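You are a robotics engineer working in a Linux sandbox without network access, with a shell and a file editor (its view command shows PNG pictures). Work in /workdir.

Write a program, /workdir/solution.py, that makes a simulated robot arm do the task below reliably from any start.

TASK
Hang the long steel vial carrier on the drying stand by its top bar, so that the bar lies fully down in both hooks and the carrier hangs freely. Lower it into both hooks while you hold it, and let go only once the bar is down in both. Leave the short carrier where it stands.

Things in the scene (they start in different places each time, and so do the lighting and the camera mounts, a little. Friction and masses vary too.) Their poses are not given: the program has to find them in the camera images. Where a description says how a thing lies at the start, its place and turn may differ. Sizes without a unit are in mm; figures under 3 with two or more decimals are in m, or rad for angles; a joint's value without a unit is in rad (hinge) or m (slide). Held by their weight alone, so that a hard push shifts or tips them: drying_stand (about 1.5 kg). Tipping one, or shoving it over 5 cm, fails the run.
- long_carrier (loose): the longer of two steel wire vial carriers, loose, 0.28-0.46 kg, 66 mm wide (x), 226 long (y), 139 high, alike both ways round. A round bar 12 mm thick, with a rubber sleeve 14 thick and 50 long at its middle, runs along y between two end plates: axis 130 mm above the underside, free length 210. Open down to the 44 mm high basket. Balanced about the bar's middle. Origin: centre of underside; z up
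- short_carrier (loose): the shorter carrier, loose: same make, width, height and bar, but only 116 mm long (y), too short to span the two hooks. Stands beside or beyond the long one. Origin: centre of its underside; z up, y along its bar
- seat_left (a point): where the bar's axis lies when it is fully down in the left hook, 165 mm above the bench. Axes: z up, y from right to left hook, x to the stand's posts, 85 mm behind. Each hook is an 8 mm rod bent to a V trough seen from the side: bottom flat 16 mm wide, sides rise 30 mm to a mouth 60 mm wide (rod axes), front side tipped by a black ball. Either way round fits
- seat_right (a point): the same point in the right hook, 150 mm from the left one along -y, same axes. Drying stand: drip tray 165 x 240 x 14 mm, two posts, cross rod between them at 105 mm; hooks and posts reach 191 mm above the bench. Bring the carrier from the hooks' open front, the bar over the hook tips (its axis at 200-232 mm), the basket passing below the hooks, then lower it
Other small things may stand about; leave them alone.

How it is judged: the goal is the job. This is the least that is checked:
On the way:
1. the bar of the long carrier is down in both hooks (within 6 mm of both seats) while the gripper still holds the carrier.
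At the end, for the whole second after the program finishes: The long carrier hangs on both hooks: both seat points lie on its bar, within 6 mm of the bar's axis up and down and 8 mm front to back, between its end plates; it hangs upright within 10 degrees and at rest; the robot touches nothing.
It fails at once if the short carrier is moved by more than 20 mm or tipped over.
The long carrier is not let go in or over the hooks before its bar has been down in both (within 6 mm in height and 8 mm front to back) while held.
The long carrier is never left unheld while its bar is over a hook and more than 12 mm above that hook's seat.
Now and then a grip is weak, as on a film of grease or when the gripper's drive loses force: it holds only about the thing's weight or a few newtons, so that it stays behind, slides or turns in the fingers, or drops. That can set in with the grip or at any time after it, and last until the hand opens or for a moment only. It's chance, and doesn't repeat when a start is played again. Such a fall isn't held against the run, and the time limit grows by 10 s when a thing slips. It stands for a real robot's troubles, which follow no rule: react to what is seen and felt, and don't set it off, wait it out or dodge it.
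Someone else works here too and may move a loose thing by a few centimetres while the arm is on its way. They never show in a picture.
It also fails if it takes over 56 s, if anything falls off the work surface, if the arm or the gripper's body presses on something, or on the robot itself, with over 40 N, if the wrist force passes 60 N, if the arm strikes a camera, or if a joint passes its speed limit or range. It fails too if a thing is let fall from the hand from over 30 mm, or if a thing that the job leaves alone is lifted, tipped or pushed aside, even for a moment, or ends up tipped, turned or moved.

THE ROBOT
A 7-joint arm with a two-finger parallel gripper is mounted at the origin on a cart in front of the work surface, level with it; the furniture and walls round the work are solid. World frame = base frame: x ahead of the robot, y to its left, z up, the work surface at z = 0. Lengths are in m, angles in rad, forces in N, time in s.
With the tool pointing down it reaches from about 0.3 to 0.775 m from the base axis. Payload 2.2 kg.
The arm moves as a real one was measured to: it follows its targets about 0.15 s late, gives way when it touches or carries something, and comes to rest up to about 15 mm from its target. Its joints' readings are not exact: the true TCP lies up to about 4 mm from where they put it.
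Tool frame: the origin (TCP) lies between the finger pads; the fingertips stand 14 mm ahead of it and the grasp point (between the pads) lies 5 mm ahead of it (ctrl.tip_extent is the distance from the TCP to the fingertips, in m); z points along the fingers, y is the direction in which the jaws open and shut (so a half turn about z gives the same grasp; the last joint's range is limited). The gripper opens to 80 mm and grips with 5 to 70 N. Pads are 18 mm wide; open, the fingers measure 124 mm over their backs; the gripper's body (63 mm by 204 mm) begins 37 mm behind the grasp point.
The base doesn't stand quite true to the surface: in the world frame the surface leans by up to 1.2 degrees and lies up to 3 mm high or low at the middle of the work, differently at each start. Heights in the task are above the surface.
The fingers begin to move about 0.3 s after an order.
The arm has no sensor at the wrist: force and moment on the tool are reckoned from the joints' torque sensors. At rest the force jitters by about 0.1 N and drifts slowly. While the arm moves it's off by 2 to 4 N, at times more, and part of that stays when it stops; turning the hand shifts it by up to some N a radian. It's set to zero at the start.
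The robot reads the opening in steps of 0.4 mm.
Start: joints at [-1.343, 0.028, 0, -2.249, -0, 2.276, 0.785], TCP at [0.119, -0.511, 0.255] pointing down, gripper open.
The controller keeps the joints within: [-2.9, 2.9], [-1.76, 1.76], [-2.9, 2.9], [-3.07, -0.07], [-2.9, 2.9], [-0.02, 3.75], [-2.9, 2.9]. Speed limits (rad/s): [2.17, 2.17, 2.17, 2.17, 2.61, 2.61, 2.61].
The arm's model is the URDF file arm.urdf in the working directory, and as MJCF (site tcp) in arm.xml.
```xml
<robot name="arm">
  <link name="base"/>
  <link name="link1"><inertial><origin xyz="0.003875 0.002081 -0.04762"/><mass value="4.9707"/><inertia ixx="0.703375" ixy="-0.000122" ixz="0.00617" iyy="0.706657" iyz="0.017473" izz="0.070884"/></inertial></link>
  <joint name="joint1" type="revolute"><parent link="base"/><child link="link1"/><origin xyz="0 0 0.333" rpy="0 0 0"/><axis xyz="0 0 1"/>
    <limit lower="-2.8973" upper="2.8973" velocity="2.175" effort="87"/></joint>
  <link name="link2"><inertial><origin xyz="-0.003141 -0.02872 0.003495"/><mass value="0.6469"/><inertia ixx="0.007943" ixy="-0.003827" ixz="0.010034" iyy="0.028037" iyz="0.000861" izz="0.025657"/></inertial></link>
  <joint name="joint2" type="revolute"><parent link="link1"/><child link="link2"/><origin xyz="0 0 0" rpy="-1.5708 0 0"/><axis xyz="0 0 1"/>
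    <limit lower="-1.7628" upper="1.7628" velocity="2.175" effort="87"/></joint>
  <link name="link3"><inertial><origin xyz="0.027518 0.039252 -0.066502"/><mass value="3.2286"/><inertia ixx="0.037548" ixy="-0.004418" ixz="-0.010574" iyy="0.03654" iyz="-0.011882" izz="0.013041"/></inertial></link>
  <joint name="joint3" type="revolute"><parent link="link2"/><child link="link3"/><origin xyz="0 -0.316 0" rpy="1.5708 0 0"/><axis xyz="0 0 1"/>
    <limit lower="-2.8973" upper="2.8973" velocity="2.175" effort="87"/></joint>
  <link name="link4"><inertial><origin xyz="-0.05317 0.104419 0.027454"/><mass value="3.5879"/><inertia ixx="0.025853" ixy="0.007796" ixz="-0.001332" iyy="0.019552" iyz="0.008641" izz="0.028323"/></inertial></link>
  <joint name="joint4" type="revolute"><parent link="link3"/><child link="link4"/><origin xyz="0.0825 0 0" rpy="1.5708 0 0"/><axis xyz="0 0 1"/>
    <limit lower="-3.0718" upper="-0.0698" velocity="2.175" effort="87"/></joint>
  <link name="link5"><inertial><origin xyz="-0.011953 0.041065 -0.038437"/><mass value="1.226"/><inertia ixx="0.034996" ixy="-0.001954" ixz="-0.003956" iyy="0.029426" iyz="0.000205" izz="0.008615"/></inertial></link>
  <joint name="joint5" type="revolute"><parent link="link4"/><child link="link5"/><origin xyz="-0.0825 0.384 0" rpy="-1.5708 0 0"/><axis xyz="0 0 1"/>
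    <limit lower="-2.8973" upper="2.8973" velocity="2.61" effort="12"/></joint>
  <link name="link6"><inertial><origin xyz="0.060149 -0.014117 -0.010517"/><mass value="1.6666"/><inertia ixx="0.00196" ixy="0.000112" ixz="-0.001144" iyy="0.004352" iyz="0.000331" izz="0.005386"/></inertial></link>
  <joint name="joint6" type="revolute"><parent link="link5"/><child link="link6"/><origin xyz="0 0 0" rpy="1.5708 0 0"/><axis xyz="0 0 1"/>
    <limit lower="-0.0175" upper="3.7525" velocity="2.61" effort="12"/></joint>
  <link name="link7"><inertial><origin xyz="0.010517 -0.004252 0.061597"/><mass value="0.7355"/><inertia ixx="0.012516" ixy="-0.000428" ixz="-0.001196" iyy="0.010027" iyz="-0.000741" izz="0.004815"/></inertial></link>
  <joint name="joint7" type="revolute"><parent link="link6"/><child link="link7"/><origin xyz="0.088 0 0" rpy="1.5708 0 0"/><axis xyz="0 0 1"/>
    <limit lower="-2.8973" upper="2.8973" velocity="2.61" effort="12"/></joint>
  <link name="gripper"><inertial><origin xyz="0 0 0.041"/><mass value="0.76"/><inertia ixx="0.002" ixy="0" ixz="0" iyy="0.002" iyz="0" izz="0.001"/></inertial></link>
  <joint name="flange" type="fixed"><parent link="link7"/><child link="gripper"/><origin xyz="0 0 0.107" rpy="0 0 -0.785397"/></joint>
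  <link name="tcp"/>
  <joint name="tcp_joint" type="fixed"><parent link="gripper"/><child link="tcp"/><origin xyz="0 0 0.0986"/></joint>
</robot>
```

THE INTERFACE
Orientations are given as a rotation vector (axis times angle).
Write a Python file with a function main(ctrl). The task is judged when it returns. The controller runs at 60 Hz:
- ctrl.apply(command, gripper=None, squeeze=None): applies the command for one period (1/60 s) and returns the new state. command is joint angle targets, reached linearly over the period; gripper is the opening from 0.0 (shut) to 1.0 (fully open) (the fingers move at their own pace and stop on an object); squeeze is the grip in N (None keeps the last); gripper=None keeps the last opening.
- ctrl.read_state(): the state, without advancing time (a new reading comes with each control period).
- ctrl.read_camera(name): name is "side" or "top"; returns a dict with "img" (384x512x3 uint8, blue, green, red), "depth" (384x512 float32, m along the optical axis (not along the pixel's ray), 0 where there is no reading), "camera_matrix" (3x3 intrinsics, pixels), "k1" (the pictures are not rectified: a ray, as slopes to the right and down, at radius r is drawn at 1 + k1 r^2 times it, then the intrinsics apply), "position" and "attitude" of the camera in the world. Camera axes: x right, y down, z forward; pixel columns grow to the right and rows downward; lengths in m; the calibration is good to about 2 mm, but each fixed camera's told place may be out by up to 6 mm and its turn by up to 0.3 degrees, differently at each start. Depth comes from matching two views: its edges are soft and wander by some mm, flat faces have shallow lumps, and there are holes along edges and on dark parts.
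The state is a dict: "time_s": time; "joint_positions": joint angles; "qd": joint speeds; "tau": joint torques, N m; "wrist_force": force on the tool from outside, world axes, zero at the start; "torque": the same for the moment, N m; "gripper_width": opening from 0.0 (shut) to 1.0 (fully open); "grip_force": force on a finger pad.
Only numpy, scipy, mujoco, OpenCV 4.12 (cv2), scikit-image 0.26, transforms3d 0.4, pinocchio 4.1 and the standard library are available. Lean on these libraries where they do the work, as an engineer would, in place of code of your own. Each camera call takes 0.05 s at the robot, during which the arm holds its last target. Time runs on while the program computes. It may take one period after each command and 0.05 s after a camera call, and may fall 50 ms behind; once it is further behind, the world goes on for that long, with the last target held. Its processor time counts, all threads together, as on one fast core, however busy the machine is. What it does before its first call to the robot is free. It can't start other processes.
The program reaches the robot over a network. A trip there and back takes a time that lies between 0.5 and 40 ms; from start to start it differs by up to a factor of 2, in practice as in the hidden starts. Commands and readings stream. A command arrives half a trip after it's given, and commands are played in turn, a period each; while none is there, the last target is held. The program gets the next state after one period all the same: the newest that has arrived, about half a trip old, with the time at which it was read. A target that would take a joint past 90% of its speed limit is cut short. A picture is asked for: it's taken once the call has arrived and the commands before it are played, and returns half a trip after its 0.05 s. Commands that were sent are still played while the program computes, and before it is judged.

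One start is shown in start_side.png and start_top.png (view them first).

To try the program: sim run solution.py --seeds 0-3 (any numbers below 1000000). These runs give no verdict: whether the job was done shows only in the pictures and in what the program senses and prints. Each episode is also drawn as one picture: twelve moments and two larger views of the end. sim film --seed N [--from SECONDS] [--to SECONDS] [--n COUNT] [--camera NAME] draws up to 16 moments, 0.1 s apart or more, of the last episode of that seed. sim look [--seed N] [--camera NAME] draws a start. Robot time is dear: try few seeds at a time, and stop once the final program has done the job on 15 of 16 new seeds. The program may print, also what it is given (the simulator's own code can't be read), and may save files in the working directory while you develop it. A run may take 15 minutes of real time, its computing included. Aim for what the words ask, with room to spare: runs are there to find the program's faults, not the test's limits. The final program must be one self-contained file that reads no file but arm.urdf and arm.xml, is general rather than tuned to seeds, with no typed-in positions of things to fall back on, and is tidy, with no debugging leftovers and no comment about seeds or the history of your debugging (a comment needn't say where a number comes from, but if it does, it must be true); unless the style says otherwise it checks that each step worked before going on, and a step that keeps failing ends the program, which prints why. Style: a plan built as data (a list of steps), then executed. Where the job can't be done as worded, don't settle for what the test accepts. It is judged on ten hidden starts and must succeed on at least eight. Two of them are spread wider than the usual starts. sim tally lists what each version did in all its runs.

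View /workdir/start_side.png

View /workdir/start_top.png

```bash
cd /workdir; ls -la; cat arm.xml; sim --help; sim run --help; sim look --help; nproc
```

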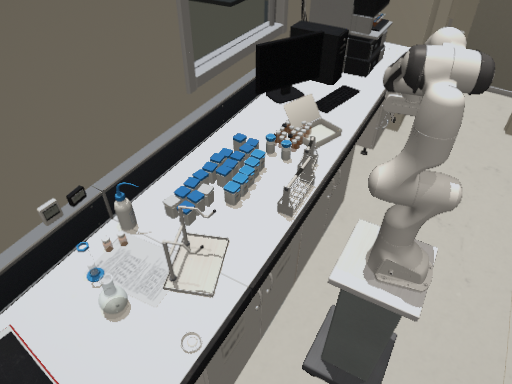

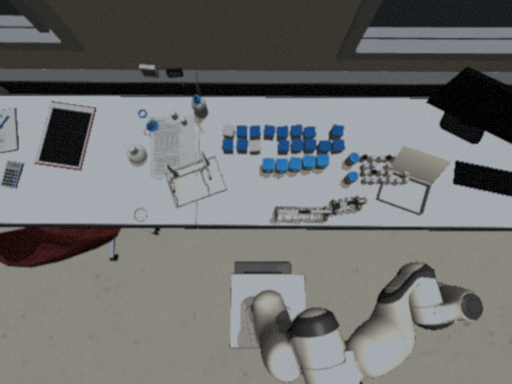

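```text
total 548
drwxr-xr-x  3 agent agent   4096 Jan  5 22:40 .
drwxr-xr-x 23 root  root    4096 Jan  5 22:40 ..
-rw-r--r--  1 agent agent   3571 Jan  1  1970 arm.urdf
-rw-r--r--  1 agent agent   2543 Jan  1  1970 arm.xml
drwxr-xr-x  2 agent agent   4096 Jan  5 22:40 pics
-rw-r--r--  1 agent agent 217850 Jan  1  1970 start_side.png
-rw-r--r--  1 agent agent 316090 Jan  1  1970 start_top.png
<mujoco model="arm">
  <compiler angle="radian" eulerseq="XYZ"/>
  <worldbody>
    <body name="link1" pos="0 0 0.333" euler="0 0 0">
      <joint name="joint1" axis="0 0 1" range="-2.8973 2.8973" armature="0.135"/>
      <inertial pos="0.003875 0.002081 -0.04762" mass="4.9707" fullinertia="0.703375 0.706657 0.070884 -0.000122 0.00617 0.017473"/>
      <body name="link2" pos="0 0 0" euler="-1.5708 0 0">
        <joint name="joint2" axis="0 0 1" range="-1.7628 1.7628" armature="0.271"/>
        <inertial pos="-0.003141 -0.02872 0.003495" mass="0.6469" fullinertia="0.007943 0.028037 0.025657 -0.003827 0.010034 0.000861"/>
        <body name="link3" pos="0 -0.316 0" euler="1.5708 0 0">
          <joint name="joint3" axis="0 0 1" range="-2.8973 2.8973" armature="0.0984"/>
          <inertial pos="0.027518 0.039252 -0.066502" mass="3.2286" fullinertia="0.037548 0.03654 0.013041 -0.004418 -0.010574 -0.011882"/>
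          <body name="link4" pos="0.0825 0 0" euler="1.5708 0 0">
            <joint name="joint4" axis="0 0 1" range="-3.0718 -0.0698" armature="0.0771"/>
            <inertial pos="-0.05317 0.104419 0.027454" mass="3.5879" fullinertia="0.025853 0.019552 0.028323 0.007796 -0.001332 0.008641"/>
            <body name="link5" pos="-0.0825 0.384 0" euler="-1.5708 0 0">
              <joint name="joint5" axis="0 0 1" range="-2.8973 2.8973" armature="0.0378"/>
              <inertial pos="-0.011953 0.041065 -0.038437" mass="1.226" fullinertia="0.034996 0.029426 0.008615 -0.001954 -0.003956 0.000205"/>
              <body name="link6" pos="0 0 0" euler="1.5708 0 0">
                <joint name="joint6" axis="0 0 1" range="-0.0175 3.7525" armature="0.0402"/>
                <inertial pos="0.060149 -0.014117 -0.010517" mass="1.6666" fullinertia="0.00196 0.004352 0.005386 0.000112 -0.001144 0.000331"/>
                <body name="link7" pos="0.088 0 0" euler="1.5708 0 0">
                  <joint name="joint7" axis="0 0 1" range="-2.8973 2.8973" armature="0.0228"/>
                  <inertial pos="0.010517 -0.004252 0.061597" mass="0.7355" fullinertia="0.012516 0.010027 0.004815 -0.000428 -0.001196 -0.000741"/>
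                  <body name="gripper" pos="0 0 0.107" euler="0 0 -0.785397">
                    <inertial pos="0 0 0.041" mass="0.76" diaginertia="0.002 0.002 0.001"/>
                    <site name="tcp" pos="0 0 0.0986"/>
                  </body>
                </body>
              </body>
            </body>
          </body>
        </body>
      </body>
    </body>
  </worldbody>
</mujoco>usage: sim [-h] {run,look,film,tally} ...

positional arguments:
  {run,look,film,tally}

options:
  -h, --help            show this help message and exit
usage: sim run [-h] [--seeds SEEDS] [--film] program

positional arguments:
  program

options:
  -h, --help     show this help message and exit
  --seeds SEEDS
  --film
usage: sim look [-h] [--seed SEED] [--camera CAMERA]

options:
  -h, --help       show this help message and exit
  --seed SEED
  --camera CAMERA
4
```

```bash
cd /workdir; mkdir -p data; cat > grab.py <<'E'
import numpy as np, pickle, time
def main(ctrl):
    d={n:[ctrl.read_camera(n) for _ in range(6)] for n in ('side','top')}
    s=ctrl.read_state(); print(s, ctrl.tip_extent, [a for a in dir(ctrl) if a[0]!='_'])
    for n in d: print({k:v for k,v in d[n][0].items() if k not in('img','depth')})
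    f='data/g_%d.pkl'%(time.time()*1000); print(f)
    pickle.dump(d,open('/workdir/'+f,'wb'))
E
time sim run grab.py --seeds 0-3; ls data pics
```

```text
seed 0: ran (2.07 s)
  peaks (forces smoothed over 0.04 s; joint_speed as a share of its limit): {'wrist_N': 0.06, 'joint_speed': 0.0}
  printed:
    {'time_s': 0.7583, 'joint_positions': array([-1.34310465e+00,  3.05188571e-02,  1.01020009e-04, -2.24815337e+00,
           -2.63392853e-06,  2.27637213e+00,  7.85406774e-01]), 'qd': array([ 0.00063528,  0.00082248,  0.00079798, -0.00073703, -0.00029247,
           -0.00023098,  0.00141409]), 'tau': array([ 2.90651622e-02, -2.94772506e+01,  8.56788002e-02,  2.12933669e+01,
            4.98516923e-01,  2.29574924e+00, -8.09260468e-02]), 'wrist_force': array([-0.07741882, -0.39838536, -0.04271176]), 'torque': array([-0.07309458,  0.00862302, -0.01486166]), 'grip_force': 0.0, 'gripper_width': 0.9978260869565218} 0.0136 ['IKError', 'apply', 'read_camera', 'read_state', 'tip_extent']
    {'camera_matrix': array([[376.10090525,   0.        , 253.45174625],
           [  0.        , 376.10090525, 193.4300272 ],
           [  0.        ,   0.        ,   1.        ]]), 'k1': -0.07980176362023739, 'position': array([-0.01395607,  0.91842253,  1.00112443]), 'attitude': array([-0.66864944,  2.59349257, -1.16089203])}
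    {'camera_matrix': array([[321.9876377 ,   0.        , 249.95670496],
           [  0.        , 321.9876377 , 187.83387341],
           [  0.        ,   0.        ,   1.        ]]), 'k1': 0.0047876664329782655, 'position': array([0.30775666, 0.07439345, 1.42139155]), 'attitude': array([-2.14046456,  2.13631443, -0.15261663])}
    data/g_1799214577545.pkl
seed 1: ran (2.11 s)
  peaks (forces smoothed over 0.04 s; joint_speed as a share of its limit): {'wrist_N': 0.09, 'joint_speed': 0.0}
  printed:
    {'time_s': 0.8, 'joint_positions': array([-1.34311978e+00,  3.05143613e-02,  8.75908439e-05, -2.24816660e+00,
            5.98371226e-07,  2.27637450e+00,  7.85403101e-01]), 'qd': array([ 0.00019068,  0.00041751,  0.00027467, -0.00107556,  0.00175788,
            0.00011892, -0.0014908 ]), 'tau': array([  0.54726054, -29.7449279 ,   0.5664319 ,  21.52828582,
             0.47259096,   2.45706492,  -0.07316853]), 'wrist_force': array([-0.15833128,  0.1958492 , -0.18638333]), 'torque': array([ 0.01095542,  0.01431342, -0.02446711]), 'grip_force': 0.0, 'gripper_width': 0.9978260869565218} 0.0136 ['IKError', 'apply', 'read_camera', 'read_state', 'tip_extent']
    {'camera_matrix': array([[376.10090525,   0.        , 253.45174625],
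           [  0.        , 376.10090525, 193.4300272 ],
           [  0.        ,   0.        ,   1.        ]]), 'k1': -0.07980176362023739, 'position': array([0.02010618, 0.93561778, 1.0189239 ]), 'attitude': array([-0.6678816 ,  2.62971511, -1.16560446])}
    {'camera_matrix': array([[321.9876377 ,   0.        , 249.95670496],
           [  0.        , 321.9876377 , 187.83387341],
           [  0.        ,   0.        ,   1.        ]]), 'k1': 0.0047876664329782655, 'position': array([0.33048121, 0.08107498, 1.41684451]), 'attitude': array([-2.14708737,  2.18776878, -0.12755703])}
    data/g_1799214578008.pkl
seed 2: ran (2.13 s)
  peaks (forces smoothed over 0.04 s; joint_speed as a share of its limit): {'wrist_N': 0.05, 'joint_speed': 0.0}
  printed:
    {'time_s': 0.825, 'joint_positions': array([-1.34310241e+00,  3.05319617e-02,  9.76515296e-05, -2.24816133e+00,
           -9.18557226e-06,  2.27637779e+00,  7.85394021e-01]), 'qd': array([ 7.82181549e-05, -1.44417892e-03, -6.69292586e-04,  8.03276996e-05,
            5.57598840e-04,  1.35776092e-03, -9.66138349e-05]), 'tau': array([ -0.30420474, -29.51544737,  -0.28659713,  21.50430722,
             0.47634319,   2.4027795 ,  -0.04874013]), 'wrist_force': array([ 0.31676908,  0.02809528, -0.15770703]), 'torque': array([0.00633397, 0.00621401, 0.01235249]), 'grip_force': 0.0, 'gripper_width': 0.9978260869565218} 0.0136 ['IKError', 'apply', 'read_camera', 'read_state', 'tip_extent']
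    {'camera_matrix': array([[376.10090525,   0.        , 253.45174625],
           [  0.        , 376.10090525, 193.4300272 ],
           [  0.        ,   0.        ,   1.        ]]), 'k1': -0.07980176362023739, 'position': array([0.00480028, 0.91541306, 1.01655055]), 'attitude': array([-0.67092353,  2.59313806, -1.1297923 ])}
    {'camera_matrix': array([[321.9876377 ,   0.        , 249.95670496],
           [  0.        , 321.9876377 , 187.83387341],
           [  0.        ,   0.        ,   1.        ]]), 'k1': 0.0047876664329782655, 'position': array([0.28823715, 0.05198735, 1.44146904]), 'attitude': array([-2.10114677,  2.16669853, -0.14140638])}
    data/g_1799214578085.pkl
seed 3: ran (2.19 s)
  peaks (forces smoothed over 0.04 s; joint_speed as a share of its limit): {'wrist_N': 0.06, 'joint_speed': 0.0}
  printed:
    {'time_s': 0.8833, 'joint_positions': array([-1.34309739e+00,  3.05143301e-02,  9.81318037e-05, -2.24816037e+00,
           -2.84083617e-06,  2.27636357e+00,  7.85401287e-01]), 'qd': array([ 0.00011737, -0.00026283, -0.00045894, -0.0001773 ,  0.00109611,
           -0.00060432, -0.00031535]), 'tau': array([ -0.40434092, -29.61154823,  -0.34402963,  21.26337163,
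             0.49498078,   2.36953753,  -0.07287426]), 'wrist_force': array([-0.36924   , -0.19653798,  0.03509228]), 'torque': array([-0.01978082,  0.02235167, -0.01905073]), 'grip_force': 0.0, 'gripper_width': 0.9978260869565218} 0.0136 ['IKError', 'apply', 'read_camera', 'read_state', 'tip_extent']
    {'camera_matrix': array([[376.10090525,   0.        , 253.45174625],
           [  0.        , 376.10090525, 193.4300272 ],
           [  0.        ,   0.        ,   1.        ]]), 'k1': -0.07980176362023739, 'position': array([-0.03453434,  0.92123916,  0.99597962]), 'attitude': array([-0.74889204,  2.56948197, -1.15491627])}
    {'camera_matrix': array([[321.9876377 ,   0.        , 249.95670496],
           [  0.        , 321.9876377 , 187.83387341],
           [  0.        ,   0.        ,   1.        ]]), 'k1': 0.0047876664329782655, 'position': array([0.28007763, 0.06331278, 1.43144536]), 'attitude': array([-2.12272679,  2.15063719, -0.155378  ])}
    data/g_1799214578065.pkl
4 run
data:
g_1799214577545.pkl
g_1799214578008.pkl
g_1799214578065.pkl
g_1799214578085.pkl

pics:

real	0m14.688s
user	0m0.024s
sys	0m0.008s
```

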